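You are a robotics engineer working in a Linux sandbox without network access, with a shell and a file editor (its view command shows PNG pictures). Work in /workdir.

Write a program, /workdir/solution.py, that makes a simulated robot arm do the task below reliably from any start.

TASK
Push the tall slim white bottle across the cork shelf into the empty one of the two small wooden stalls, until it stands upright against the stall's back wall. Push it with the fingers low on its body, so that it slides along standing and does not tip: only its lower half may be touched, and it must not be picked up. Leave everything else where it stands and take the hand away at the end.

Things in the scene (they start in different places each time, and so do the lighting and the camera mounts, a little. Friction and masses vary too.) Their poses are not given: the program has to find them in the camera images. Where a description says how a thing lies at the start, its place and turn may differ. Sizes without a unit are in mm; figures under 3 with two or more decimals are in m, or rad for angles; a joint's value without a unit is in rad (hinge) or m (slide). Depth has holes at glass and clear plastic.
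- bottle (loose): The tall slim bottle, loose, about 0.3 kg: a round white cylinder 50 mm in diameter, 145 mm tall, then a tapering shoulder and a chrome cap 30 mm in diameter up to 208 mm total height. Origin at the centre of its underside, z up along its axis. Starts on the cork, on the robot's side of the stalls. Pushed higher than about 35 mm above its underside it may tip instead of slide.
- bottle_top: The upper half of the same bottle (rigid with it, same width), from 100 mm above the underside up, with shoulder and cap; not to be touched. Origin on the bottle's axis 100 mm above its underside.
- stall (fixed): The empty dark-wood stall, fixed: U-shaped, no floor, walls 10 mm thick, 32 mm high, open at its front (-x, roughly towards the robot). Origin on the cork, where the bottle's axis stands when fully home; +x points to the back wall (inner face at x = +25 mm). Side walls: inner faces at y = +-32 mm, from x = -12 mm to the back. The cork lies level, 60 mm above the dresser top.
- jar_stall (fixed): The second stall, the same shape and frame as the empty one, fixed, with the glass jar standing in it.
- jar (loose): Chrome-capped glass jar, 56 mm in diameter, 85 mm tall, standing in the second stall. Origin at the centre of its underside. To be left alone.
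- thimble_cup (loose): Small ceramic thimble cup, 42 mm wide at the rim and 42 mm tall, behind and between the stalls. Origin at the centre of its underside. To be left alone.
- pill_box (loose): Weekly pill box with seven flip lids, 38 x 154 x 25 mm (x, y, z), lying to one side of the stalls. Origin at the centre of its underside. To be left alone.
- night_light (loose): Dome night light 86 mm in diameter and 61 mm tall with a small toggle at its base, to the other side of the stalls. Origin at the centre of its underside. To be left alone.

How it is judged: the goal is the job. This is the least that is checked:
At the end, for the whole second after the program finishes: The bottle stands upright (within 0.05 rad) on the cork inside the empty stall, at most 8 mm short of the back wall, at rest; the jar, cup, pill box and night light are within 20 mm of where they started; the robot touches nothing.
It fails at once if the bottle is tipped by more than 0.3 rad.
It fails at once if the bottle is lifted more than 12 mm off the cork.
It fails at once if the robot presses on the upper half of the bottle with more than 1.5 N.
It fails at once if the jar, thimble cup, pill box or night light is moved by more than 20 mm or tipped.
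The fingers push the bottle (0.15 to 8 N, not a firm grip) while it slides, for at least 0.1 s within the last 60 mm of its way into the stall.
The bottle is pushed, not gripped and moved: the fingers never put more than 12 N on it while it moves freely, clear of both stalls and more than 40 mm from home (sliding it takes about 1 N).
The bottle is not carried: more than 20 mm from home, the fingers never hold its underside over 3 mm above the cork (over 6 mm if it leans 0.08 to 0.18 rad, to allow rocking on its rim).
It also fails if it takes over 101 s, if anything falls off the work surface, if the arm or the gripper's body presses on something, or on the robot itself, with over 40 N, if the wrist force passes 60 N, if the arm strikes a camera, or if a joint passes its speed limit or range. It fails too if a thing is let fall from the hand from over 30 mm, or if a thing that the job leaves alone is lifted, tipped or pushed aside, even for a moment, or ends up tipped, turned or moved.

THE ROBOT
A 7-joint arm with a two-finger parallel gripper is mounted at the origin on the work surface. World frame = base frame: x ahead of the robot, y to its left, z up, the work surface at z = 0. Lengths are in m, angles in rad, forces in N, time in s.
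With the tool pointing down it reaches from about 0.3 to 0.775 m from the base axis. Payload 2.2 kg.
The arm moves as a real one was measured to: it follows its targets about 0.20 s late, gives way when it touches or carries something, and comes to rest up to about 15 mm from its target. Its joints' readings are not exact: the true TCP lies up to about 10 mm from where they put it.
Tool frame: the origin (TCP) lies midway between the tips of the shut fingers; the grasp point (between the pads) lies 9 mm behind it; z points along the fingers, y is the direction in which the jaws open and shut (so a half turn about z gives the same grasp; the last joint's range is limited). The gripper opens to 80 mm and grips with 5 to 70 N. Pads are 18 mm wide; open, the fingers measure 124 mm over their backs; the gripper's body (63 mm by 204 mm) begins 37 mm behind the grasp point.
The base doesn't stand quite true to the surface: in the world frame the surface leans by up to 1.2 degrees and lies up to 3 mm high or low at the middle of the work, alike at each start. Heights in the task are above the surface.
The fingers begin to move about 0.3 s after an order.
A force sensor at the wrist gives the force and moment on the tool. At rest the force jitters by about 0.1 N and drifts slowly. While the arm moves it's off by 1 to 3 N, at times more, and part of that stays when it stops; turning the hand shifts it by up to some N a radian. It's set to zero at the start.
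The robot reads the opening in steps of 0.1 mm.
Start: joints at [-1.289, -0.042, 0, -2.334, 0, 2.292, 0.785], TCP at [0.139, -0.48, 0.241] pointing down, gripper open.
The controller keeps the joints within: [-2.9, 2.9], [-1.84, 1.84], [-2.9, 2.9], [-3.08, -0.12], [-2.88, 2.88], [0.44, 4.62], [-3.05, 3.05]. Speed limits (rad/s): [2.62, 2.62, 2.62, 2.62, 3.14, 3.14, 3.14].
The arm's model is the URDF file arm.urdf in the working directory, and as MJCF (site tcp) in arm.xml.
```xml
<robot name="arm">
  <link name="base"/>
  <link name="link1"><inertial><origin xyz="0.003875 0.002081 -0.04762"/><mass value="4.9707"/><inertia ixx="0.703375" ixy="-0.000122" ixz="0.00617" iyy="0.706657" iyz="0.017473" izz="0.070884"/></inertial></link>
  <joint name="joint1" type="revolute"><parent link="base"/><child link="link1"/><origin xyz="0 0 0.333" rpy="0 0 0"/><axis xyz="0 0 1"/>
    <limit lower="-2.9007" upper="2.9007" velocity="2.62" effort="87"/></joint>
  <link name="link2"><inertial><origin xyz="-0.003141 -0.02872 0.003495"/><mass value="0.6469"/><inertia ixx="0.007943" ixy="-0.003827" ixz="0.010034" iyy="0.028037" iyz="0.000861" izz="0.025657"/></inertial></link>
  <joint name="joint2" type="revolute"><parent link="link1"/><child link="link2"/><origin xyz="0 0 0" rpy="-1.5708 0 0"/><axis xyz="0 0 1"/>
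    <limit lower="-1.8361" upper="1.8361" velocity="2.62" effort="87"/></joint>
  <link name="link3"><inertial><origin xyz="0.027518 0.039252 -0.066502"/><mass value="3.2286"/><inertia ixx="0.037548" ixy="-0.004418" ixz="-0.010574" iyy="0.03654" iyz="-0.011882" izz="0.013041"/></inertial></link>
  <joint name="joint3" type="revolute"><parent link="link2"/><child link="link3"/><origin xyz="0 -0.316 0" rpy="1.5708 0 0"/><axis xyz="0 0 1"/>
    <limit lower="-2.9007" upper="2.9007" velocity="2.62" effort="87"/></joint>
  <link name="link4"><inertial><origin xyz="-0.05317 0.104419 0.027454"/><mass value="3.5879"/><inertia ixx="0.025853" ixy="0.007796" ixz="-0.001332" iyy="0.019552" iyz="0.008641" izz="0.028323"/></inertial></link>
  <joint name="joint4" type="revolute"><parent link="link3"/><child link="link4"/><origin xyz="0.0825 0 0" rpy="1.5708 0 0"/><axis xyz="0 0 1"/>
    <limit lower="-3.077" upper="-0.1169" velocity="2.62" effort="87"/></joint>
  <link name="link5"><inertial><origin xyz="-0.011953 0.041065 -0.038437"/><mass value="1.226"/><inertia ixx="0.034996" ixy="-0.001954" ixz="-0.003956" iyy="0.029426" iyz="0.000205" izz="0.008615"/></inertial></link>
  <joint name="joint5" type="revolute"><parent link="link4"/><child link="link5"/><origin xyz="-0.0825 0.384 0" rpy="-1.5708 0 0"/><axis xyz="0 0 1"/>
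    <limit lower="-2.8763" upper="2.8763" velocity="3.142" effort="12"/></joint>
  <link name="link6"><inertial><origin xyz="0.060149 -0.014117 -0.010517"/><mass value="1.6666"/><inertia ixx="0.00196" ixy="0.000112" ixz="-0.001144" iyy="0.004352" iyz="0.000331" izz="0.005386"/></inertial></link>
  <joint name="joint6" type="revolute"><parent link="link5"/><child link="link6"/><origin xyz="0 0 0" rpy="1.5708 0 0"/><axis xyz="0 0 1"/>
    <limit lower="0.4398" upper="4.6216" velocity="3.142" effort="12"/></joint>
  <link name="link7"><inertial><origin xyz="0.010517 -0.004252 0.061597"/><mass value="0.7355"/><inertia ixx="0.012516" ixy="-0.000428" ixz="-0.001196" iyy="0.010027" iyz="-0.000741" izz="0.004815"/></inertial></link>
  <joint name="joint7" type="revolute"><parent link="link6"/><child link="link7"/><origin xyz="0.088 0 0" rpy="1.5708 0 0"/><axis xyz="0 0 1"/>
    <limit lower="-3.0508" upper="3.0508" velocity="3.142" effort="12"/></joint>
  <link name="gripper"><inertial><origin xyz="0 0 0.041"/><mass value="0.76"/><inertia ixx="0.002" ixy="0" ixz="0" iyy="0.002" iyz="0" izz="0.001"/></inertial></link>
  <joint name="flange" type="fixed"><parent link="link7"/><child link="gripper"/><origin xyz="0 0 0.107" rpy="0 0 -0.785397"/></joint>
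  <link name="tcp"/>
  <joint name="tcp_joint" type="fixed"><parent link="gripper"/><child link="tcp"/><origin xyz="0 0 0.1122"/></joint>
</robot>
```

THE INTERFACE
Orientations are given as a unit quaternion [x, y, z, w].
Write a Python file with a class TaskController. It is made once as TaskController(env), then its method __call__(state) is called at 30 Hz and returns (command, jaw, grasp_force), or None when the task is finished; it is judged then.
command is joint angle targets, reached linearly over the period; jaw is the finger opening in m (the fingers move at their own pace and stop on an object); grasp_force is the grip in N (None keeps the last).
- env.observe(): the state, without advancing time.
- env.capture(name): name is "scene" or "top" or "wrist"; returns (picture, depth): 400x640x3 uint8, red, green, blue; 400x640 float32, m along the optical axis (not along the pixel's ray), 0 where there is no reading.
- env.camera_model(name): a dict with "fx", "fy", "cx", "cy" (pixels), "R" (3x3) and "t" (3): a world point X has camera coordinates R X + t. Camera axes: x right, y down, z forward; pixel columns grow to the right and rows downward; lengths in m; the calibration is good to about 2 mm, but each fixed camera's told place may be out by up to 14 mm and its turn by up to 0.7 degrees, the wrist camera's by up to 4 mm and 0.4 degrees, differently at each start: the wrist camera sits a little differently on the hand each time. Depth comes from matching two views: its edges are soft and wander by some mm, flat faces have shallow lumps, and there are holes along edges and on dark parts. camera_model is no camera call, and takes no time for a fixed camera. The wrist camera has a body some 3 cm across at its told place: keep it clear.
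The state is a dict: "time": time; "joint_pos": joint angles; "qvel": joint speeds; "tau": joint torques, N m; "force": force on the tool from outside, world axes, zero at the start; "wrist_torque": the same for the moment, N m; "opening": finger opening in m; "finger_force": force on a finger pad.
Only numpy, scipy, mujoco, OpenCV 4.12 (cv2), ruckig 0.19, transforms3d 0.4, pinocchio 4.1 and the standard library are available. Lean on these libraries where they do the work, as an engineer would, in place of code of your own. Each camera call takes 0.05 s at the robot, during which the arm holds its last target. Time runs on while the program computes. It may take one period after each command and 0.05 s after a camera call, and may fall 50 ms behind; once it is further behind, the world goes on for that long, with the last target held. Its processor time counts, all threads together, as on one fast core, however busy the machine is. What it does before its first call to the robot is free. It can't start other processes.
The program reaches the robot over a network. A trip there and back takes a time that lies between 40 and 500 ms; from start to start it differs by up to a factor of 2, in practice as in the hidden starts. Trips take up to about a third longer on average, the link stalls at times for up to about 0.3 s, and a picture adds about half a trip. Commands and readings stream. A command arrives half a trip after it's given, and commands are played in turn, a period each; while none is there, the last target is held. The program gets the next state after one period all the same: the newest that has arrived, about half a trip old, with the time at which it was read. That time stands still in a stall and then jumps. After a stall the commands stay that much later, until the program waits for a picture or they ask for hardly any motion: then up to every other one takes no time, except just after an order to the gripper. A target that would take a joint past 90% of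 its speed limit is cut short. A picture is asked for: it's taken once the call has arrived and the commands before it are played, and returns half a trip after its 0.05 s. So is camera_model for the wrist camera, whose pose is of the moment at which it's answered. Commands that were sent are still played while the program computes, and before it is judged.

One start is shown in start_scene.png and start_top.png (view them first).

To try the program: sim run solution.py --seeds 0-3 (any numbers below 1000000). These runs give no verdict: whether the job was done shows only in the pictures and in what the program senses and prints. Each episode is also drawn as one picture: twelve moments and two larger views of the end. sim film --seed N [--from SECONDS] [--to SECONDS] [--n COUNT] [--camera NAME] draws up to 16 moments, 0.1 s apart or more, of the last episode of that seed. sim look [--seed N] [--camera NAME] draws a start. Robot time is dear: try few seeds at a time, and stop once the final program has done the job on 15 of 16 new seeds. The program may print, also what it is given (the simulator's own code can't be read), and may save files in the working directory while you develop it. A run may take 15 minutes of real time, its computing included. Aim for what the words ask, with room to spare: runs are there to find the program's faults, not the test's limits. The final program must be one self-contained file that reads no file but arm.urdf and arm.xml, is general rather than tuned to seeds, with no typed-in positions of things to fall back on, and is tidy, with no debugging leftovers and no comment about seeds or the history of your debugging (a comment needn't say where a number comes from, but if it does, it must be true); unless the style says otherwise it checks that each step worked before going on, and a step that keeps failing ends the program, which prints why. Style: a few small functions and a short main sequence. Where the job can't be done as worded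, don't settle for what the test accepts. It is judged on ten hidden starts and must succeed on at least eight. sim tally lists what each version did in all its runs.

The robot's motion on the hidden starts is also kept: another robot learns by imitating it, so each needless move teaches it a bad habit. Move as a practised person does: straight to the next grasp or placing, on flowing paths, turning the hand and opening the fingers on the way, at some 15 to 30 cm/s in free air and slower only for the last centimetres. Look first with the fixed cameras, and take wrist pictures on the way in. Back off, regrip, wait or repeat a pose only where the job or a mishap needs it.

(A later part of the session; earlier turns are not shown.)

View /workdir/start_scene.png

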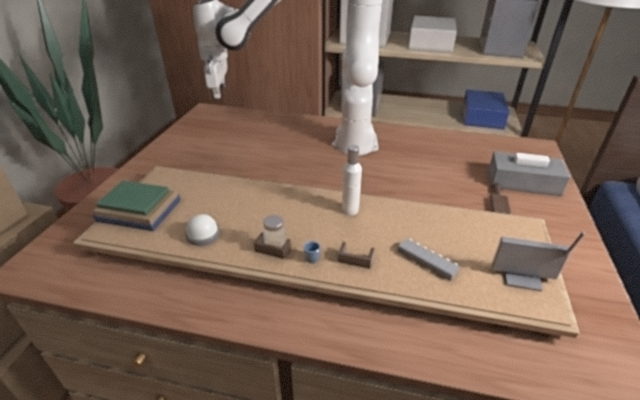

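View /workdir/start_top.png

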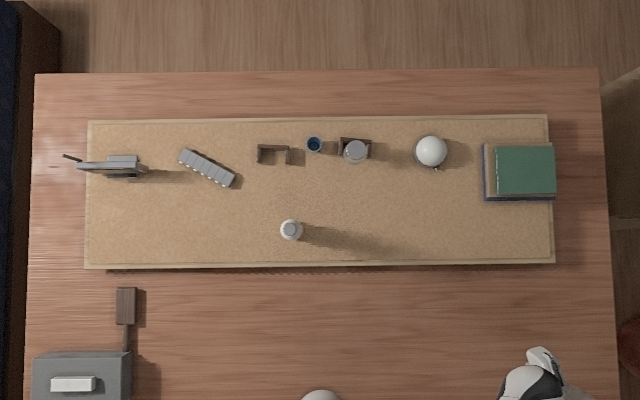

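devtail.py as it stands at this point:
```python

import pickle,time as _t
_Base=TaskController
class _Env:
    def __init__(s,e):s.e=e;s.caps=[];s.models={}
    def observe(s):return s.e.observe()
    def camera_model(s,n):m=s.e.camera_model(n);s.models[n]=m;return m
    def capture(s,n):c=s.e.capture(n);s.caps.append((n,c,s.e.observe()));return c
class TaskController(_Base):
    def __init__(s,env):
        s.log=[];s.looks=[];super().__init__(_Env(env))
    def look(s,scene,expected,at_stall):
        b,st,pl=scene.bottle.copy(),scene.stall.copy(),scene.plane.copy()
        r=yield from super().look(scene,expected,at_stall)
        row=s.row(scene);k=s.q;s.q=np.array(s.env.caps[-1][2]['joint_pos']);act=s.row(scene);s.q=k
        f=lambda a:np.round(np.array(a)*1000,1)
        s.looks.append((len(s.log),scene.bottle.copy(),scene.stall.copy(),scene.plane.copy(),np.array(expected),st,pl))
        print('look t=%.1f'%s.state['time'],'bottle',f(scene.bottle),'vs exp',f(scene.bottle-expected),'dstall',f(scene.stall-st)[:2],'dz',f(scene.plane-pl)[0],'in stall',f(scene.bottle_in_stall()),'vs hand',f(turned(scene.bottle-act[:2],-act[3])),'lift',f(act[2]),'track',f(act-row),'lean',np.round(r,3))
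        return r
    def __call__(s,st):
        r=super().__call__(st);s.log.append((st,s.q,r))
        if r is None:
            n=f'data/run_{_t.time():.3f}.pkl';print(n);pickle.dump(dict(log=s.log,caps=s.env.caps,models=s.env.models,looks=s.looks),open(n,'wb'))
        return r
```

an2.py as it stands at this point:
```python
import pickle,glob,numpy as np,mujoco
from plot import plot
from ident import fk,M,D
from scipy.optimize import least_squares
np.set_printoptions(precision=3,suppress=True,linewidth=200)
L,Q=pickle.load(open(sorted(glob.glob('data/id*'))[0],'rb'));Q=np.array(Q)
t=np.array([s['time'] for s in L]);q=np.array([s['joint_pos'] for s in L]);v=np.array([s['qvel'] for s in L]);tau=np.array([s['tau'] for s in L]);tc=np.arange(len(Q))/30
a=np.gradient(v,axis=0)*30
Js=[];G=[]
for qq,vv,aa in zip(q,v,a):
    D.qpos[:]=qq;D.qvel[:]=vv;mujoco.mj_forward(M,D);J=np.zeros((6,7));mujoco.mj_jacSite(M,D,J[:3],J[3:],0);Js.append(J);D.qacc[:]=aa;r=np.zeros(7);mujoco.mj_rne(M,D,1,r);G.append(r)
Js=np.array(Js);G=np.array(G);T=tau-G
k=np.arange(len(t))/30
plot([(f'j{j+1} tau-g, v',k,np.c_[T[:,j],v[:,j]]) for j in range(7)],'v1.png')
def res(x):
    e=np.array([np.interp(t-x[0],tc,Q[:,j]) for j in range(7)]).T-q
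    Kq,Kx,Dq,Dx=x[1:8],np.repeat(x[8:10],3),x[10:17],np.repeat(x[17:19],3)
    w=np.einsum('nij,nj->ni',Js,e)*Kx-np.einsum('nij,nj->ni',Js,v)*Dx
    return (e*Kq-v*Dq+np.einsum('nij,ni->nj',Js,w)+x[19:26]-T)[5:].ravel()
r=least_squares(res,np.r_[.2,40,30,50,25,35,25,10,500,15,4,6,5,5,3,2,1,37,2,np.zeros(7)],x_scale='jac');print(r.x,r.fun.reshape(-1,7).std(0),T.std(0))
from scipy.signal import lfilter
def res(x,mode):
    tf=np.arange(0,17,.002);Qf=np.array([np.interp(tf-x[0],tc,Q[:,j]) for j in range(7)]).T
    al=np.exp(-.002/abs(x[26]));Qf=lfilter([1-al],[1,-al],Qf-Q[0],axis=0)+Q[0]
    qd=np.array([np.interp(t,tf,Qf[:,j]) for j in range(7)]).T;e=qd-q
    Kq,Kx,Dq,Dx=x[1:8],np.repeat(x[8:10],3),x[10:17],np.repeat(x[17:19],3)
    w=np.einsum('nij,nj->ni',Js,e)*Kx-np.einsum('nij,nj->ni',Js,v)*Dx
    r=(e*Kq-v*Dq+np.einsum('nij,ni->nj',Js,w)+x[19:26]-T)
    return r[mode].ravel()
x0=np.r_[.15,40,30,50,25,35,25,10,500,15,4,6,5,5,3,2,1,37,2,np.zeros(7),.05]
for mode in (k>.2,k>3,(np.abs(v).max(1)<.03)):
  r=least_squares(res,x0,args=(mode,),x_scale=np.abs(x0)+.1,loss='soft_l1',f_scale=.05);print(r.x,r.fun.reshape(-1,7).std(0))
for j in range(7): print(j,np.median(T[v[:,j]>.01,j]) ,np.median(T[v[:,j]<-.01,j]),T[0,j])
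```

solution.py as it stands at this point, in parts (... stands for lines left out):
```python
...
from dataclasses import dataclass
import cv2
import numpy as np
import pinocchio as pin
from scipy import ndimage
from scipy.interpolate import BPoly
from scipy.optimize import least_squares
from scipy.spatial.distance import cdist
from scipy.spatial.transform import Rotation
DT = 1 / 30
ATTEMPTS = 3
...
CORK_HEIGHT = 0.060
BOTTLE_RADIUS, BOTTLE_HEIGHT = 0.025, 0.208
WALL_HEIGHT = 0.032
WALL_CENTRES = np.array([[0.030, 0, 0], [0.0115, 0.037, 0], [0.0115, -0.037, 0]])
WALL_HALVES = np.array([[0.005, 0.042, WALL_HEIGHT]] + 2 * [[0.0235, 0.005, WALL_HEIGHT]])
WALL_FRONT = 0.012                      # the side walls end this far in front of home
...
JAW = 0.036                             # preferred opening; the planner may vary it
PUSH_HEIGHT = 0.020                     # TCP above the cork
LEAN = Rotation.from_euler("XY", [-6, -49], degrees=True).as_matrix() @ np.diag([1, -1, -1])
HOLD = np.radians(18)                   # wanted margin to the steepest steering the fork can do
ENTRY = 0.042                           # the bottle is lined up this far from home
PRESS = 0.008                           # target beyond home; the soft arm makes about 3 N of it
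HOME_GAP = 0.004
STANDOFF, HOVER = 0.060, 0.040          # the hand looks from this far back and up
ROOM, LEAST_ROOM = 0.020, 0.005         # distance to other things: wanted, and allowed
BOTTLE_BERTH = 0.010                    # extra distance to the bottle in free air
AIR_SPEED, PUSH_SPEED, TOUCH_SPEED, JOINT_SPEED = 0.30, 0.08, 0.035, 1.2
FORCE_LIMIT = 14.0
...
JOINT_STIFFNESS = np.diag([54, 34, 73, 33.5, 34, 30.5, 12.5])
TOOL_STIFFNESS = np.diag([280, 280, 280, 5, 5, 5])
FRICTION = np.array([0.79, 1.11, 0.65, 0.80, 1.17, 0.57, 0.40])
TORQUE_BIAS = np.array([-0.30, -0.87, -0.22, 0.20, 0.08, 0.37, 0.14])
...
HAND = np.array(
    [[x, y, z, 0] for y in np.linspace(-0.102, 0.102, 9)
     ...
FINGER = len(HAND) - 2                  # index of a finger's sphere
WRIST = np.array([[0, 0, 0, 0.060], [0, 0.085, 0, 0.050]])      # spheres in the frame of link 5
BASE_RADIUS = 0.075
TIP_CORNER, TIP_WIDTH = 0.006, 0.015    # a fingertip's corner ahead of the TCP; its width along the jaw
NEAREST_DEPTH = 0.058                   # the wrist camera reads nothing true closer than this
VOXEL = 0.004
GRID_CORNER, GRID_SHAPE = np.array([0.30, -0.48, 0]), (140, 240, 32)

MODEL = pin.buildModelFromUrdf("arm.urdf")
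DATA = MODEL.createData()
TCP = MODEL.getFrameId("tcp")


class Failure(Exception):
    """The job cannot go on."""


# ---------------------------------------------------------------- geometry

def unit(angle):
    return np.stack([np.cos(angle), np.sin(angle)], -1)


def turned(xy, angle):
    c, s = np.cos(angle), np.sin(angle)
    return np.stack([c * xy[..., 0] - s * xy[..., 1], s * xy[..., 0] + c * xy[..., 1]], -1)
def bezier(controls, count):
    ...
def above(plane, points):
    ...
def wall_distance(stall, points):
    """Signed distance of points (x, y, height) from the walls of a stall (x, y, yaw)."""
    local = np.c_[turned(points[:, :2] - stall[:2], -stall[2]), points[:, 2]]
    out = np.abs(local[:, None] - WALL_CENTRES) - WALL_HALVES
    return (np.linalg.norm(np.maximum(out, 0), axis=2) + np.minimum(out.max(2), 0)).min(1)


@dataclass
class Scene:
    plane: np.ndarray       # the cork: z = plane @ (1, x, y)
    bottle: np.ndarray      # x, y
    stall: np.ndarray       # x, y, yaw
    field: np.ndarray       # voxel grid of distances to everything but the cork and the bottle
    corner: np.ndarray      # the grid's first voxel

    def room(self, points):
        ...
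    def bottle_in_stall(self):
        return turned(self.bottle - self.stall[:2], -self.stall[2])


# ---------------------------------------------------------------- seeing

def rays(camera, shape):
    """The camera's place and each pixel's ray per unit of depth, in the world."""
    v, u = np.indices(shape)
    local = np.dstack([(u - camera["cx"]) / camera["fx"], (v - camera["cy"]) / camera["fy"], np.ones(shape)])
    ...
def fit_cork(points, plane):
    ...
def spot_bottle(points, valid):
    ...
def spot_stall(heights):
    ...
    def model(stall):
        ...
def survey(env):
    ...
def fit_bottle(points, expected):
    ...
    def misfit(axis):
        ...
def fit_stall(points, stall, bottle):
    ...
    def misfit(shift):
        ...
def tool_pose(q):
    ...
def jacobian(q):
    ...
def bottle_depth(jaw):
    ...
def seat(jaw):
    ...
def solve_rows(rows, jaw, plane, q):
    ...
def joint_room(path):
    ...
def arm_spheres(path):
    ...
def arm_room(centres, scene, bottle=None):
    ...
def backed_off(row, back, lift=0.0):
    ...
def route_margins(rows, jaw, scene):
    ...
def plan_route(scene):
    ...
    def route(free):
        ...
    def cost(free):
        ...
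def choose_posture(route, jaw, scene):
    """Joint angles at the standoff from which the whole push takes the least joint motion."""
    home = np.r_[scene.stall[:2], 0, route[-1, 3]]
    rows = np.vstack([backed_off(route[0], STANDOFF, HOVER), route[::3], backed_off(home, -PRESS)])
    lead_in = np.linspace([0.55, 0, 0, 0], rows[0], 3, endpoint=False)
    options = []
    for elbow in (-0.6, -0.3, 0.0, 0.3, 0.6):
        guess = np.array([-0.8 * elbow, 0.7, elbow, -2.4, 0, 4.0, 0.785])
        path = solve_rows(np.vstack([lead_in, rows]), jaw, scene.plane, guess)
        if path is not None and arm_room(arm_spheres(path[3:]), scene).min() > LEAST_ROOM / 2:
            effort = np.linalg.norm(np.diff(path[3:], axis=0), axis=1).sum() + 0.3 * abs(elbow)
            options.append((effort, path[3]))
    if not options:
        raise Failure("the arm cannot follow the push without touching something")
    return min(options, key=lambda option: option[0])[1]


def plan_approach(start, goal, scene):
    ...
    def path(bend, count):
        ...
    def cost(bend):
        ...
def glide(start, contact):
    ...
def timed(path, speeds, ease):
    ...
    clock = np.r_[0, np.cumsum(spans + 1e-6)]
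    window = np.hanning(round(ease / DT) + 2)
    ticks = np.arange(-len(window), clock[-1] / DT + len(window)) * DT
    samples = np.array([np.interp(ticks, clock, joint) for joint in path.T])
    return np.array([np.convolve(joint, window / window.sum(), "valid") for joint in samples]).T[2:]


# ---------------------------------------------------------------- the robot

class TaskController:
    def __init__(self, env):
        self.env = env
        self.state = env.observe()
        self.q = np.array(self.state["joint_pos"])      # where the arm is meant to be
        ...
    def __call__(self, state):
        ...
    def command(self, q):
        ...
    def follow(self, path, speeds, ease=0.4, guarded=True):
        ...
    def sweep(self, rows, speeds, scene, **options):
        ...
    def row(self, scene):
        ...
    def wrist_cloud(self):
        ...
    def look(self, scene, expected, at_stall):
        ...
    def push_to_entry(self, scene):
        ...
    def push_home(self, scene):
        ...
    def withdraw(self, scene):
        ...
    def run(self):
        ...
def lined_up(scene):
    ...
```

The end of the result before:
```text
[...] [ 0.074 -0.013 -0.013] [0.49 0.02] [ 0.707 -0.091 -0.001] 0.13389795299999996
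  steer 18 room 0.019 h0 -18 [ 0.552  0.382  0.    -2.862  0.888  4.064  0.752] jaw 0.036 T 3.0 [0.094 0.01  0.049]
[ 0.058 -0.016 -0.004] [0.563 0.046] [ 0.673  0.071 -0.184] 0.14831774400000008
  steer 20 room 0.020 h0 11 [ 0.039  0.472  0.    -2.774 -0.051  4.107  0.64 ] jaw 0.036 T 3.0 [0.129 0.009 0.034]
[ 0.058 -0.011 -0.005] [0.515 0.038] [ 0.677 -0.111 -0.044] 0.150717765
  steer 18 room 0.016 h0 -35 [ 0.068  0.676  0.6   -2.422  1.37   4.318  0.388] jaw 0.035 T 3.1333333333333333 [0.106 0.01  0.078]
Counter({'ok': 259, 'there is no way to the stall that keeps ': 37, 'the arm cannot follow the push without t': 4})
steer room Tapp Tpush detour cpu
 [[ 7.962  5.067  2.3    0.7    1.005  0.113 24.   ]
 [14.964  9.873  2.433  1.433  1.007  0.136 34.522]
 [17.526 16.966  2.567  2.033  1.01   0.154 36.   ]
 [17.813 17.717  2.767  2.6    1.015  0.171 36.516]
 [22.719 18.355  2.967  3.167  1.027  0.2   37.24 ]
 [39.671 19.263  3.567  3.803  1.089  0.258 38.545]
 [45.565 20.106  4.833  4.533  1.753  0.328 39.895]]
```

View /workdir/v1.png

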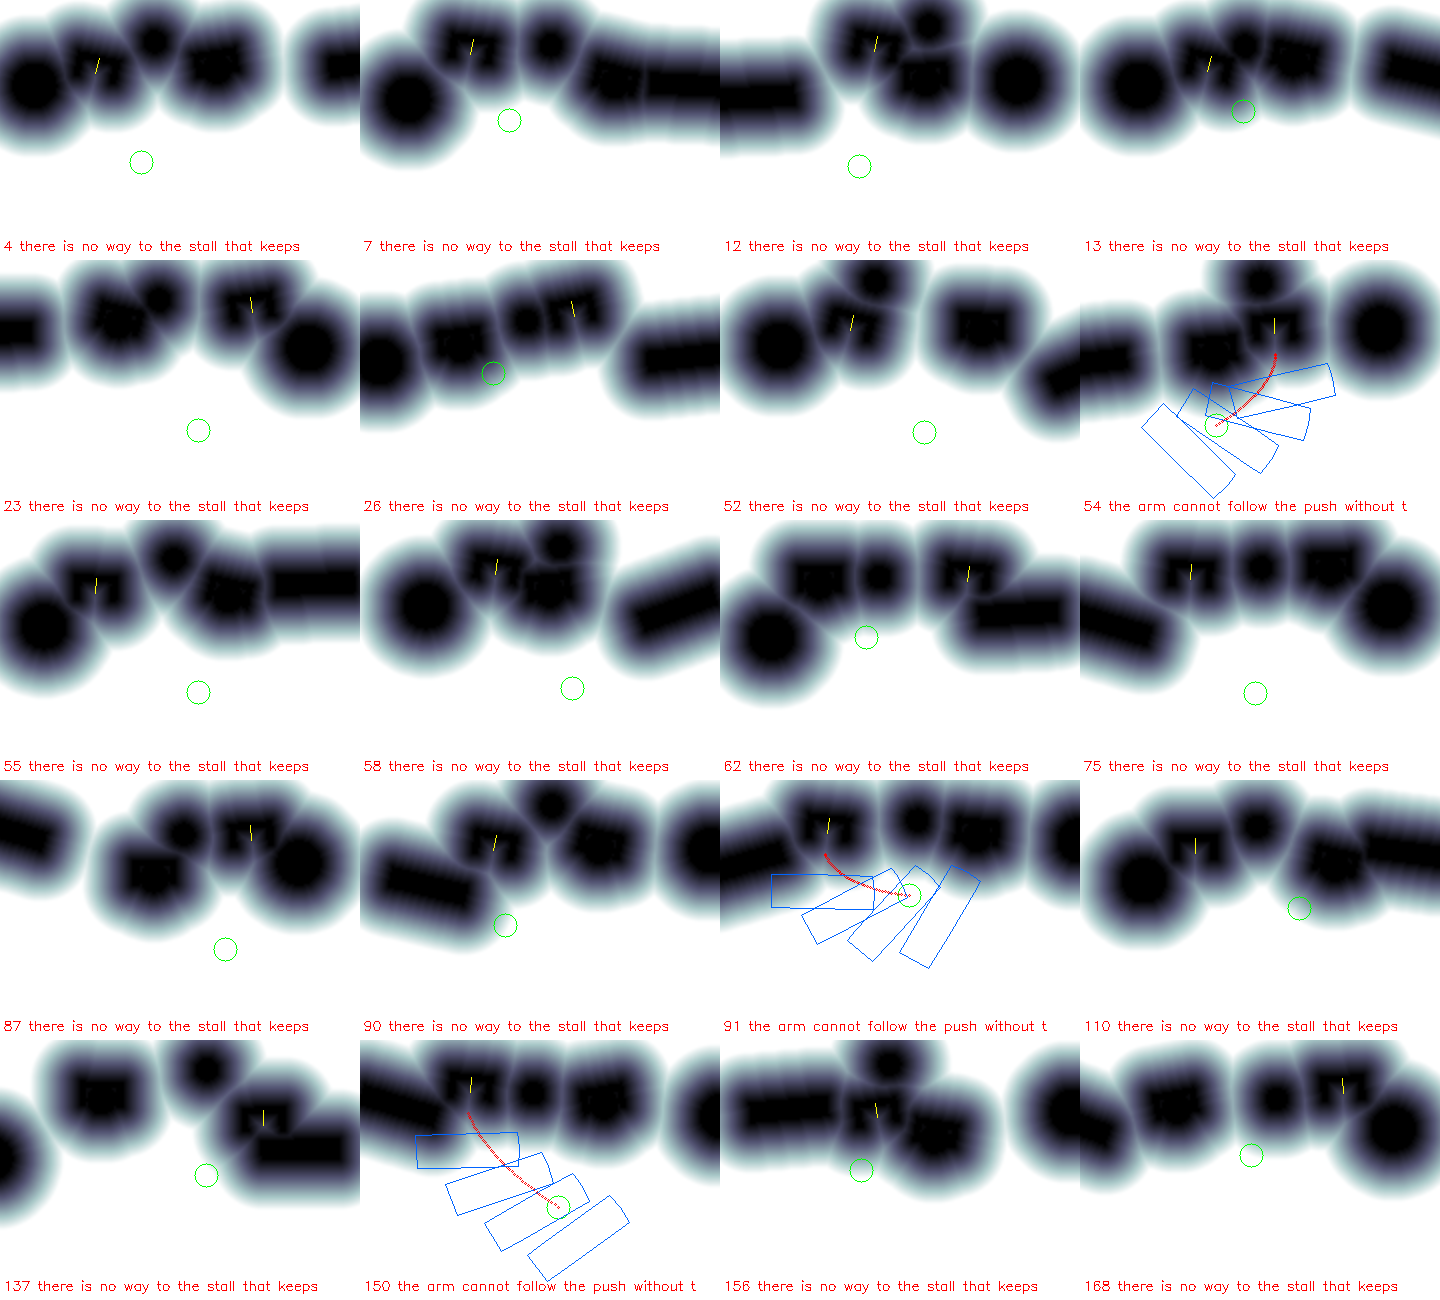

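```bash
cd /workdir; python - <<'E'
s=open('solution.py').read()
s=s.replace("route[::3], backed_off(home, -PRESS)])","route[::3], home])")
a=s.index('# ---------------------------------------------------------------- the robot')
s=s[:a]+'''def stroke_home(start, scene, aim):
    """Rows that centre the bottle in the stall's mouth and press it lightly against the back wall."""
    short = -scene.bottle_in_stall()[0]
    ahead = np.outer([-0.7 * short, -0.45 * short, PRESS], unit(scene.stall[2]))
    return bezier([start] + [np.r_[scene.stall[:2] + aim + xy, 0, start[3]] for xy in ahead], 15)


# ---------------------------------------------------------------- the robot

class Robot:
    """Moves and wrist pictures. The generators yield one order per control period."""

    def __init__(self, env):
        self.env = env
        self.state = env.observe()
        self.q = np.array(self.state["joint_pos"])      # where the arm is meant to be
        self.jaw = JAW
        self.sliding = np.zeros(7)                      # the way each joint last moved, -1 to 1
        origin, ray = rays(env.camera_model("wrist"), (400, 640))
        tool = tool_pose(self.q)
        self.eye, self.rays = tool.actInv(origin), ray[::3, ::3] @ tool.rotation

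    def row(self, scene, q=None):
        """The hand row at joint angles q, by default where the arm is meant to be."""
        pose = tool_pose(self.q if q is None else q)
        turn = pose.rotation @ LEAN.T
        heading = np.arctan2(turn[1, 0], turn[0, 0])
        x, y, z = pose.translation
        return np.r_[[x, y] + seat(self.jaw) * unit(heading), z - scene.plane @ [1, x, y] - PUSH_HEIGHT, heading]

    def order(self, q):
        """The order that brings the arm to q, with its joint friction fed forward."""
        self.sliding = np.clip(self.sliding + np.clip((q - self.q) / 0.001, -0.4, 0.4), -1, 1)
        self.q = q
        jac = jacobian(q)
        stiffness = JOINT_STIFFNESS + jac.T @ TOOL_STIFFNESS @ jac
        return q + np.linalg.solve(stiffness, TORQUE_BIAS + FRICTION * self.sliding), self.jaw, None

    def follow(self, path, speeds, ease=0.4, guarded=True):
        """Follow a joint path; if guarded, stop short when the hand meets resistance."""
        for q in timed(path, speeds, ease):
            if guarded and np.linalg.norm(self.state["force"]) > FORCE_LIMIT:
                raise Mishap("the hand met resistance")
            yield self.order(q)

    def sweep(self, rows, speeds, scene, **options):
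        """Follow hand rows, of which the first is the present one."""
        path = solve_rows(rows[1:], self.jaw, scene.plane, self.q)
        if path is None:
            raise Failure("the move leaves the arm's reach")
        yield from self.follow(np.vstack([self.q, path]), speeds, **options)

    def wrist_cloud(self):
        """What the wrist camera sees besides the hand, as world points, once the arm is at rest."""
        for _ in range(6):
            for _ in range(8):
                yield self.order(self.q)
            depth = self.env.capture("wrist")[1][::3, ::3]
            self.state = self.env.observe()
            q = np.array(self.state["joint_pos"])
            if np.linalg.norm(jacobian(q)[:3] @ self.state["qvel"]) < 0.015:
                local = (self.eye + self.rays * depth[..., None])[depth > NEAREST_DEPTH]
                fingers = (local[:, 0] < 0.016) & (local[:, 2] < 0.004)
                body = (local[:, 0] < 0.036) & (local[:, 2] < -0.04)
                tool = tool_pose(q)
                return local[~fingers & ~body] @ tool.rotation.T + tool.translation
        raise Failure("the arm does not come to rest")


# ---------------------------------------------------------------- the job

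def look(robot, scene, with_stall):
    """Update the cork's height, the bottle and, if asked, the stall from a wrist picture."""
    world = yield from robot.wrist_cloud()
    plane = fit_cork(world[np.linalg.norm(world[:, :2] - scene.bottle, axis=1) < 0.15][::2], scene.plane)
    points = above(plane, world)
    scene.bottle, scene.lean = fit_bottle(points, scene.bottle)
    scene.plane[0] += (plane - scene.plane) @ np.r_[1, scene.bottle]
    if with_stall:
        scene.stall = fit_stall(points, scene.stall, scene.bottle)


def push_to_entry(robot, scene):
    route, jaw = plan_route(scene)
    approach = plan_approach(robot.q, choose_posture(route, jaw, scene), scene)
    robot.jaw = jaw
    yield from robot.follow(approach, AIR_SPEED, ease=0.7)
    yield from look(robot, scene, with_stall=False)

    # The bottle ties the map to the arm's own frame.
    shift = scene.bottle - route[0, :2]
    route[:, :2] += shift
    scene.stall[:2] += shift
    scene.corner[:2] += shift

    rows = np.vstack([glide(robot.row(scene), route[0]), route[1:]])
    touching = np.linalg.norm(rows[1:, :2] - scene.bottle, axis=1) < 0.010
    speeds = np.select([touching, rows[1:, 2] > 0.002], [TOUCH_SPEED, AIR_SPEED / 2], PUSH_SPEED)
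    yield from robot.sweep(rows, speeds, scene)
    scene.bottle = route[-1, :2]
    yield from look(robot, scene, with_stall=True)


def push_home(robot, scene):
    if not scene.lined_up():
        raise Mishap("the bottle is not lined up with the stall")
    start = robot.row(scene)
    if start[2] > HOVER / 2:
        lead_in, aim = glide(start, np.r_[scene.bottle, 0, start[3]]), np.zeros(2)
    else:
        # Where the camera sees the bottle in the fork shows how far the camera is off its told place.
        aim = robot.row(scene, np.array(robot.state["joint_pos"]))[:2] - scene.bottle
        lead_in, aim = start[None], np.clip(aim, -0.004, 0.004)
    rows = np.vstack([lead_in[:-1], stroke_home(lead_in[-1], scene, aim)])
    yield from robot.sweep(rows, np.where(rows[1:, 2] > 0.002, PUSH_SPEED, TOUCH_SPEED), scene)
    scene.bottle = scene.stall[:2].copy()


def withdraw(robot, scene):
    """Draw the fingers straight back off the bottle, then up."""
    start = robot.row(scene)
    if start[2] < HOVER / 2:
        rows = glide(backed_off(start, 1.5 * STANDOFF, 1.3 * HOVER), start)[::-1]
        yield from robot.sweep(rows, AIR_SPEED / 2, scene, guarded=False)


def do_job(robot):
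    scene = survey(robot.env)
    for attempt in range(ATTEMPTS):
        try:
            if attempt == 0 or not scene.lined_up():
                yield from push_to_entry(robot, scene)
            yield from push_home(robot, scene)
        except Mishap as mishap:
            print(f"Backing off: {mishap}.")
        yield from withdraw(robot, scene)
        yield from look(robot, scene, with_stall=True)
        x, y = scene.bottle_in_stall()
        print(f"The bottle is {-1000 * x:.1f} mm short of the back wall, {1000 * y:.1f} mm off centre, "
              f"and leans {scene.lean:.3f} rad.")
        if x > -HOME_GAP and abs(y) < 0.012 and scene.lean < 0.04:
            print("Done.")
            return
    raise Failure(f"the bottle is not home after {ATTEMPTS} attempts")


class TaskController:
    def __init__(self, env):
        self.robot = Robot(env)
        self.orders = do_job(self.robot)

    def __call__(self, state):
        self.robot.state = state
        try:
            return next(self.orders, None)
        except Failure as failure:
            print(f"Giving up: {failure}.")
            return None
'''
s=s.replace('''    """The job cannot go on."""
''','''    """The job cannot go on."""


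class Mishap(Exception):
    """This attempt went wrong, but another may work."""
''')
s=s.replace("    corner: np.ndarray      # the grid's first voxel\n","    corner: np.ndarray      # the grid's first voxel\n    lean: float = 0.0       # of the bottle\n")
s=s.replace('''-self.stall[2])


# ---------------------------------------------------------------- seeing''','''-self.stall[2])

    def lined_up(self):
        """Whether a nearly straight push takes the bottle between the side walls."""
        x, y = self.bottle_in_stall()
        return x > -2 * ENTRY and abs(y) < 0.008 + 0.2 * abs(x)


# ---------------------------------------------------------------- seeing''')
open('solution.py','w').write(s)
E
cat > devtail.py <<'E'

import pickle,time as _t
_f=lambda a:np.round(np.array(a)*1000,1)
LOG=[];LOOKS=[];INFO={}
class _Env:
    def __init__(s,e):s.e=e;s.caps=[];s.models={}
    def observe(s):return s.e.observe()
    def camera_model(s,n):m=s.e.camera_model(n);s.models[n]=m;return m
    def capture(s,n):c=s.e.capture(n);s.caps.append((n,c,s.e.observe()));return c
_look,_plan,_post=look,plan_route,choose_posture
def look(robot,scene,*a,**k):
    b,st,pl=scene.bottle.copy(),scene.stall.copy(),scene.plane.copy()
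    yield from _look(robot,scene,*a,**k)
    row=robot.row(scene);act=robot.row(scene,np.array(robot.state['joint_pos']))
    LOOKS.append((len(LOG),scene.bottle.copy(),scene.stall.copy(),scene.plane.copy(),b,st,pl))
    print('look t=%.1f'%robot.state['time'],'dbottle',_f(scene.bottle-b),'dstall',_f(scene.stall-st)[:2],'dz',_f(scene.plane-pl)[0],'in',_f(scene.bottle_in_stall()),'vs hand',_f(turned(scene.bottle-act[:2],-act[3])),'lift',_f(act[2]),'track',_f(act-row)[:3],'lean %.3f'%scene.lean)
def choose_posture(route,jaw,scene):
    _,h,r,t=route_margins(route,jaw,scene);q=_post(route,jaw,scene)
    print('plan bottle',_f(scene.bottle),'stall',_f(scene.stall),'jaw',_f(jaw),'hold %.0f'%np.degrees(h.min()),'room',_f(r.min()),'tip',_f(t),'h0 %.0f skew %.0f'%tuple(np.degrees([route[0,3],route[-1,3]-scene.stall[2]])),'j3',q[2].round(1));return q
_Base=TaskController
class TaskController(_Base):
    def __init__(s,env):LOG.clear();LOOKS.clear();super().__init__(_Env(env))
    def __call__(s,st):
        r=super().__call__(st);LOG.append((st,s.robot.q,r));e=s.robot.env
        if r is None:
            n=f'data/run_{_t.time():.3f}.pkl';print(n,'caps',len(e.caps));pickle.dump(dict(log=LOG,caps=e.caps,models=e.models,looks=LOOKS),open(n,'wb'))
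        return r
E
mkdir -p old; mv data/run_* old; cat solution.py devtail.py > dev.py; sim run dev.py --seeds 1,2,12,24 2>&1
```

```text
seed 1: ran (14.35 s, 0.5 s of it while the program computed)
  peaks (forces smoothed over 0.04 s; joint_speed as a share of its limit): {'wrist_N': 4.68, 'joint_speed': 0.39}
  printed:
    plan bottle [540.   76.2] stall [619.2 -87.4 176.8] jaw 38.5 hold 9 room 8.1 tip 3.9 h0 -42 skew -0 j3 0.6
    look t=4.6 dbottle [ 20.9 -17.7] dstall [0. 0.] dz 14.7 in [-31.7 153.9] vs hand [86.3  2.9] lift 24.5 track [-0.2 -1.8 -0.8] lean 0.003
    look t=9.7 dbottle [ 1.1 -3.7] dstall [-12.4  -1.1] dz -1.8 in [-29.2  -5. ] vs hand [0.4 3.4] lift 1.1 track [ 1.3 -7.1 -0.8] lean 0.002
    look t=13.0 dbottle [-0.4  0.7] dstall [-0.8  1. ] dz -0.3 in [ 0.3 -0.3] vs hand [82.7  7.3] lift 54.5 track [-0.1 -3.1  2.2] lean 0.003
    The bottle is -0.3 mm short of the back wall, -0.3 mm off centre, and leans 0.003 rad.
    Done.
    data/run_1799219859.319.pkl caps 4
seed 2: ran (13.42 s, 0.42 s of it while the program computed)
  peaks (forces smoothed over 0.04 s; joint_speed as a share of its limit): {'wrist_N': 8.15, 'joint_speed': 0.39}
  printed:
    plan bottle [579.1  45.8] stall [ 687.1  152.6 -191.4] jaw 33.5 hold 18 room 10.2 tip 4.0 h0 52 skew 5 j3 -0.6
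    look t=4.1 dbottle [-14.8  -7. ] dstall [0. 0.] dz -7.3 in [ -99. -135.] vs hand [44.9  8.2] lift 47.0 track [ 0.9 -0.1 -0.3] lean 0.001
    look t=8.2 dbottle [-3.4 -0.2] dstall [4.8 4.3] dz 2.0 in [-49.2  -6. ] vs hand [-2.4 -0.5] lift -1.8 track [-0.9  0.   0.2] lean 0.001
    look t=12.0 dbottle [ 0.7 -4.1] dstall [-0.  -2.1] dz -0.0 in [ 1.1 -1.8] vs hand [79.1 -2. ] lift 55.2 track [ 1.5 -1.5  3.2] lean 0.002
    The bottle is -1.1 mm short of the back wall, -1.8 mm off centre, and leans 0.002 rad.
    Done.
    data/run_1799219859.393.pkl caps 4
seed 12: ran (13.45 s, 0.4 s of it while the program computed)
  peaks (forces smoothed over 0.04 s; joint_speed as a share of its limit): {'wrist_N': 6.15, 'joint_speed': 0.37}
  printed:
    plan bottle [470.9 -64.9] stall [ 697.  -118.  -140.9] jaw 32.0 hold 34 room 9.9 tip 4.0 h0 -14 skew -6 j3 0.0
    look t=3.9 dbottle [  4.4 -12.4] dstall [0. 0.] dz 11.6 in [-225.2    9.1] vs hand [ 69.8 -11.5] lift 27.7 track [-2.2  1.3 -0.7] lean 0.010
    look t=8.4 dbottle [-2.5  0.8] dstall [-1.6  3.8] dz 2.0 in [-42.5  -3.1] vs hand [-1.4  0.2] lift -1.0 track [-1.2  0.3  1. ] lean 0.003
    look t=12.1 dbottle [0.2 1.1] dstall [-0.5 -0.3] dz -0.6 in [0.5 1.4] vs hand [79.8  0.1] lift 54.4 track [0.8 0.4 1.8] lean 0.001
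    The bottle is -0.5 mm short of the back wall, 1.4 mm off centre, and leans 0.001 rad.
    Done.
    data/run_1799219859.372.pkl caps 4
seed 24: ran (12.42 s, 0.45 s of it while the program computed)
  peaks (forces smoothed over 0.04 s; joint_speed as a share of its limit): {'wrist_N': 6.38, 'joint_speed': 0.38}
  printed:
    plan bottle [584.1 -69.9] stall [ 656.8 -107.2   56.4] jaw 33.9 hold 18 room 13.9 tip 4.0 h0 -36 skew -4 j3 0.6
    look t=4.3 dbottle [ 26.3 -23.5] dstall [0. 0.] dz 14.0 in [-45.6  16.4] vs hand [97.5 -5.4] lift 25.8 track [-0.6  3.2 -0.2] lean 0.003
    look t=7.7 dbottle [ 6.5 -2.4] dstall [-8.7  7.2] dz -2.1 in [-27.4 -10.5] vs hand [6.2 1.7] lift 2.9 track [ 0.2 -4.   0.8] lean 0.003
    look t=11.0 dbottle [-1.3  0.3] dstall [-0.4 -0.1] dz -0.3 in [-0.9  0.4] vs hand [83.8  2.3] lift 54.9 track [ 0.8 -0.9  2.5] lean 0.002
    The bottle is 0.9 mm short of the back wall, 0.4 mm off centre, and leans 0.002 rad.
    Done.
    data/run_1799219858.209.pkl caps 4
seed 1 drawn, picture: /workdir/pics/film_14_1.png
seed 2 drawn, picture: /workdir/pics/film_14_2.png
seed 12 drawn, picture: /workdir/pics/film_14_12.png
seed 24 drawn, picture: /workdir/pics/film_14_24.png
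4 run
```

```bash
cd /workdir; sed -i 's/S.SEAT/S.seat(d["log"][-2][2][1])/' rep.py; python rep.py data/run_* | cut -c1-100
```

View /workdir/v2.png

View /workdir/pics/film_14_1.png

```text
plane [ 62.4   6.3 -21. ] top [ 63.9 -16.1  -1.1] z 68.20374639320457 b [610.7 -93. ] vs seat [97.6 
plane [ 58.6   5.7 -23.7] top [ 77.9 -16.1  -1.1] z 65.54317691301645 b [ 647.6 -135.6] vs seat [6.2
plane [ 60.4   2.8 -21. ] top [ 75.8 -16.1  -1.1] z 64.80428765001038 b [ 673.3 -123. ] vs seat [84.
plane [ 64.1   6.1 -16.5] top [ 58.4 -12.2   5.1] z 66.58185398854557 b [560.8  58.7] vs seat [86.1 
plane [ 59.3   2.3 -22.8] top [ 73.2 -12.2   5.1] z 63.37189555473326 b [ 599.8 -116.4] vs seat [0.2
plane [ 61.3  -1.  -20.3] top [ 71.3 -12.2   5.1] z 62.84560938549169 b [ 627.5 -105.6] vs seat [82.
plane [62.8  9.3 -3.7] top [58.7 -5.5  1.8] z 67.53602381727374 b [475.7 -76.9] vs seat [ 70.1 -11.1
plane [ 65.4   1.3 -17. ] top [70.3 -5.5  1.8] z 68.40671164581502 b [ 657.1 -123.7] vs seat [-1.5  
plane [ 65.9  -0.4 -15.8] top [72.3 -5.5  1.8] z 67.57312757886433 b [ 700.1 -125.6] vs seat [80.  0
plane [ 62.5  -3.3 -11.4] top [70.8 -5.6 -3.1] z 60.16325337881226 b [564.3  38.9] vs seat [44.9  8.
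plane [ 62.3   1.8 -12.6] top [63.4 -5.6 -3.1] z 61.4636281502231 b [627.8 153.5] vs seat [-2.3 -0.3
plane [ 62.7   0.9 -14.2] top [65.5 -5.6 -3.1] z 61.2258193845379 b [677.9 145.7] vs seat [79.1 -2.
```

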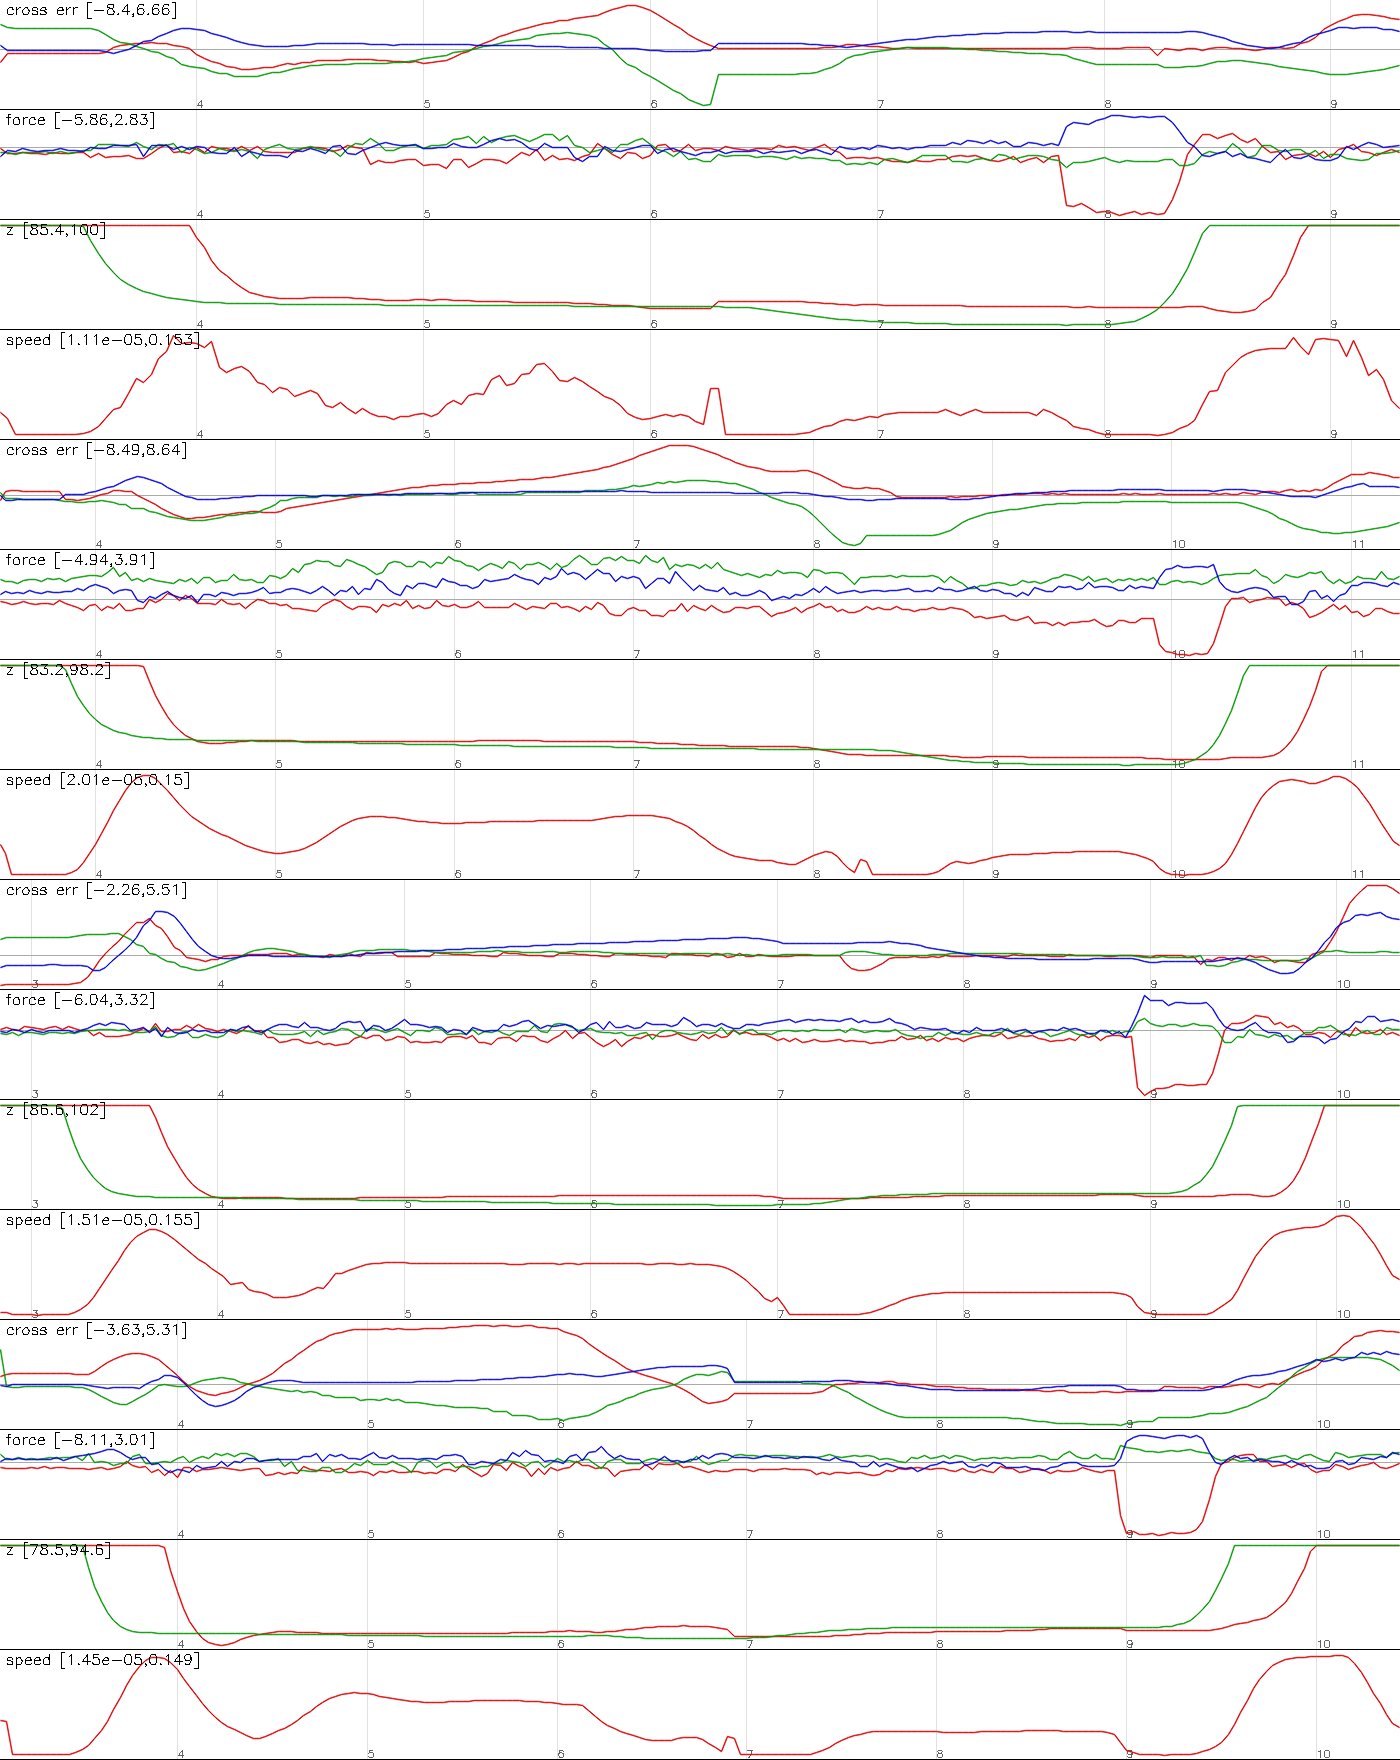

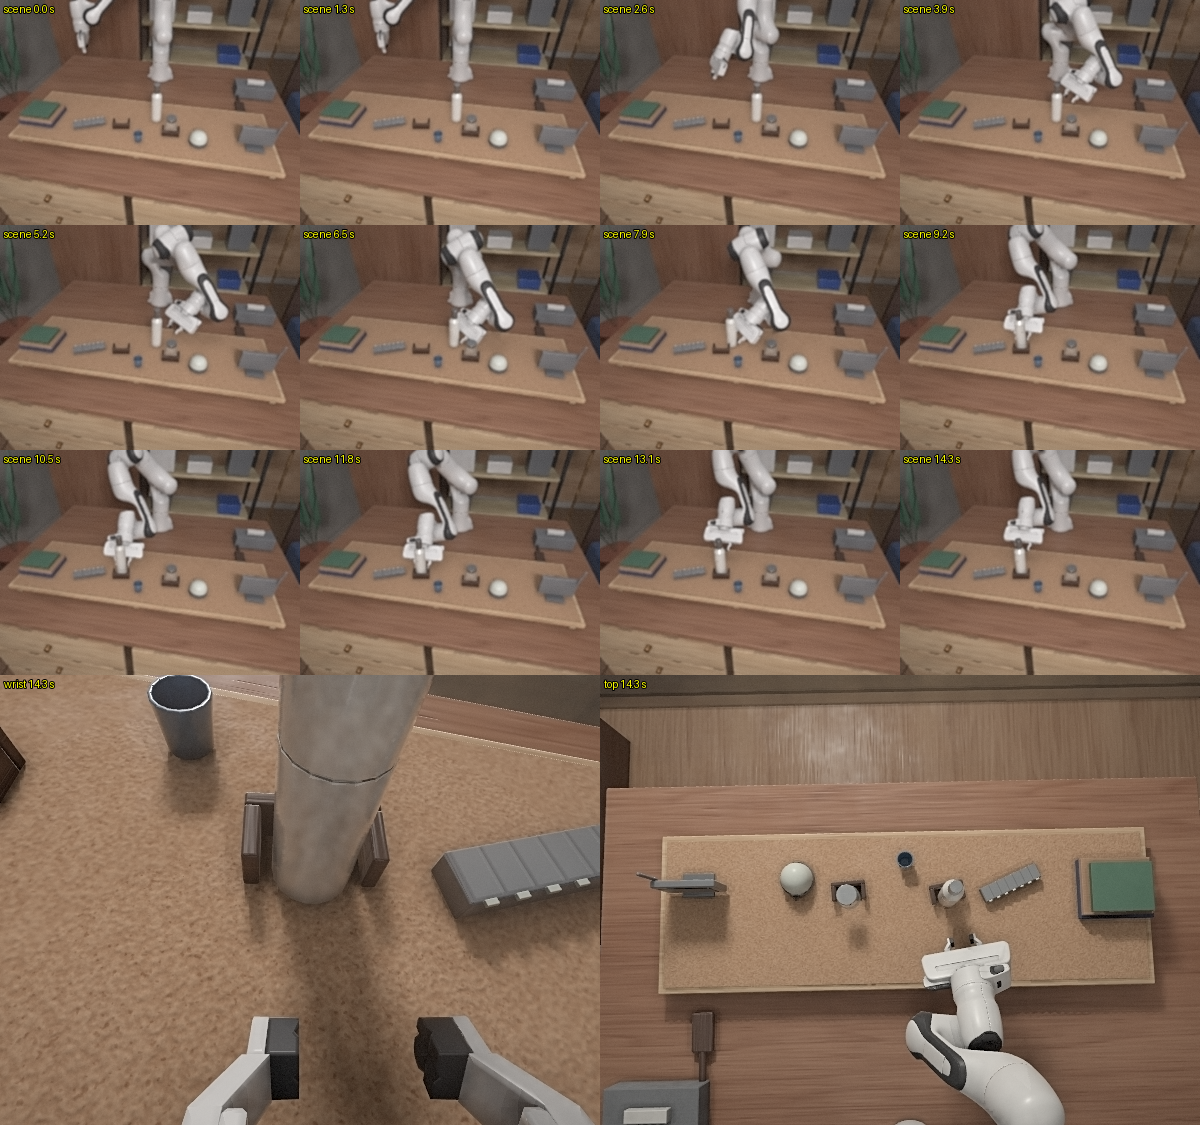

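```bash
cd /workdir; cat > chk.py <<'E'
import pickle,glob,numpy as np
import solution as S
np.set_printoptions(precision=1,suppress=True,linewidth=200)
for f in sorted(glob.glob('data/run*')+glob.glob('old/run*')):
    d=pickle.load(open(f,'rb'));o,ray=S.rays(d['models']['wrist'],(400,640));T0=S.tool_pose(np.array(d['log'][0][0]['joint_pos']));eye=T0.actInv(o);rays=ray@T0.rotation
    st=d['looks'][1][5];out=[]
    for (n,c,s),lk in list(zip(d['caps'][1:],d['looks']))[:2]:
        T=S.tool_pose(np.array(s['joint_pos']));loc=(eye+rays*c[1][...,None])[c[1]>.058];hand=(loc[:,0]<.016)&(loc[:,2]<.004)|(loc[:,0]<.036)&(loc[:,2]<-.04)
        w=(loc@T.rotation.T+T.translation)[~hand][::9];pl=S.fit_cork(w[np.linalg.norm(w[:,:2]-lk[4],axis=1)<.15],lk[6]);p=S.above(pl,w);b,_=S.fit_bottle(p,lk[4])
        try:out.append((S.fit_stall(p,st,b)-st)[:2]*1000)
        except S.Failure:out.append(None)
        out.append(np.array(s['joint_pos']))
    print(f[-12:],out)
E
python chk.py
cat > fit3.py <<'E'
import pickle,glob,numpy as np,pinocchio as pin
import solution as S
from scipy.optimize import least_squares
from scipy.ndimage import gaussian_filter1d as gf
np.set_printoptions(precision=3,suppress=True,linewidth=200)
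segs=[]
def add(L,C):
    t=np.array([s['time'] for s in L]);k=np.arange(len(t))/30
    if np.ptp(t[12:]-k[12:])>.03: return
    q,v,tau=[np.array([s[n] for s in L]) for n in('joint_pos','qvel','tau')];a=gf(np.gradient(v,axis=0)*30,1,axis=0)
    G=np.array([pin.rnea(S.MODEL,S.DATA,*x).copy() for x in zip(q,v,a)]);G+=a*[.17,.142,.112,.115,.0456,.0421,.0293]
    g=np.array([pin.computeGeneralizedGravity(S.MODEL,S.DATA,x).copy() for x in q])
    segs.append(dict(t=(t-np.median(t-k))[14:],k=k,C=np.array(C),q=q[14:],v=v[14:],Ma=(G-g)[14:],T=(tau-g)[14:],J=np.array([S.jacobian(x) for x in q])[14:]))
L,Q=pickle.load(open(sorted(glob.glob('data/id*'))[0],'rb'));add(L,Q)
for f in sorted(glob.glob('data/run*')+glob.glob('old/run*')):
    d=pickle.load(open(f,'rb'));ix=[0]+[l[0] for l in d['looks']][:2]
    for a,b in zip(ix,ix[1:]): add([l[0] for l in d['log'][a+1:b]],[l[2][0] for l in d['log'][a+1:b]])
print(len(segs))
def u(x,s,d):
    e=np.array([np.interp(s['t']-d,s['k'],s['C'][:,j]) for j in range(7)]).T-s['q'];J=s['J'];v=s['v']
    w=np.einsum('nij,nj->ni',J,e)*np.repeat(x[7:9],3)-np.einsum('nij,nj->ni',J,v)*np.repeat(x[16:18],3)
    return e*x[:7]-v*x[9:16]+np.einsum('nij,ni->nj',J,w)
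def res(x): return np.concatenate([u(x,s,d)+x[18:25]-s['T'] for s,d in zip(segs,x[25:])]).ravel()
x0=np.r_[54,34,73,33.5,34,30.5,12.5,280,5,4,6,5,5.7,2.6,2,1.3,18,.85,np.zeros(7),[.3]*len(segs)]
r=least_squares(res,x0,x_scale=np.abs(x0)+.1,loss='soft_l1',f_scale=.05);x=r.x;print(x[:9],x[9:18],x[18:25],x[25:],r.fun.reshape(-1,7).std(0),sep='\n')
U=np.concatenate([u(x,s,d)-s['Ma'] for s,d in zip(segs,x[25:])]);V=np.concatenate([s['v'] for s in segs])
for j in range(7):
    m=abs(V[:,j])>.015;A=np.c_[np.ones(m.sum()),np.sign(V[m,j]),V[m,j]];c=np.linalg.lstsq(A,U[m,j],rcond=None)[0];print(j,c,(A@c-U[m,j]).std().round(2),m.sum())
E
python fit3.py
```

```text
9858.209.pkl [array([-2.8,  4.7]), array([-0.2,  0.7,  0.6, -2.3,  1.2,  4.2,  0.2]), array([-8.7,  7.3]), array([-0.8,  0.8,  0.6, -2.3,  0.2,  3.8,  0.1])]
9859.319.pkl [None, array([ 0.2,  0.8,  0.6, -2.1,  1.6,  4.4,  0.2]), array([-12.3,  -1.1]), array([-0.9,  0.7,  0.6, -2.4, -0.2,  3.8,  0.1])]
9859.372.pkl [None, array([ 0.1,  0.4,  0. , -3. ,  0.4,  4.3,  0.8]), array([-1.7,  3.4]), array([-0.1,  0.7,  0. , -2.2,  0.3,  3.8,  0.6])]
9859.393.pkl [None, array([ 0.1,  0.7, -0.6, -2.2, -1.4,  4.3,  1.2]), array([4.9, 4.5]), array([ 1. ,  0.8, -0.6, -2.3,  0.5,  3.6,  1.1])]
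9576.254.pkl [array([-5.2,  3.6]), array([-0. ,  0.5,  0. , -2.8, -0.2,  4.1,  0.6]), array([-1.2, -1.3]), array([ 0.4,  0.7,  0. , -2.2,  0.8,  3.8,  0.4])]
9577.004.pkl [None, array([ 0.3,  0.4,  0.3, -2.8,  1.1,  4.1,  0.6]), array([-2.8, -5. ]), array([-0.4,  0.7,  0.3, -2.2,  0.1,  3.8,  0.4])]
12
[ 53.132  39.358  45.611  27.422  34.109  27.337  11.079 265.51    8.527]
[ 6.358  8.718  4.807  5.446  3.519  2.531  1.382 23.248  1.423]
[ 0.199  0.129  0.186 -0.081 -0.025 -0.117 -0.149]
[0.261 0.281 0.279 0.264 0.259 0.283 0.28  0.264 0.262 0.28  0.285 0.274]
[0.185 0.174 0.219 0.141 0.097 0.133 0.086]
0 [-0.108  0.806 -0.192] 0.35 1147
1 [-0.76   1.008 -0.016] 0.19 1079
2 [-0.302  0.512  0.37 ] 0.35 387
3 [ 0.25   0.839 -0.111] 0.18 1202
4 [ 0.091  1.174 -0.07 ] 0.15 1191
5 [0.358 0.505 0.059] 0.18 1168
6 [0.147 0.337 0.285] 0.09 1119
```

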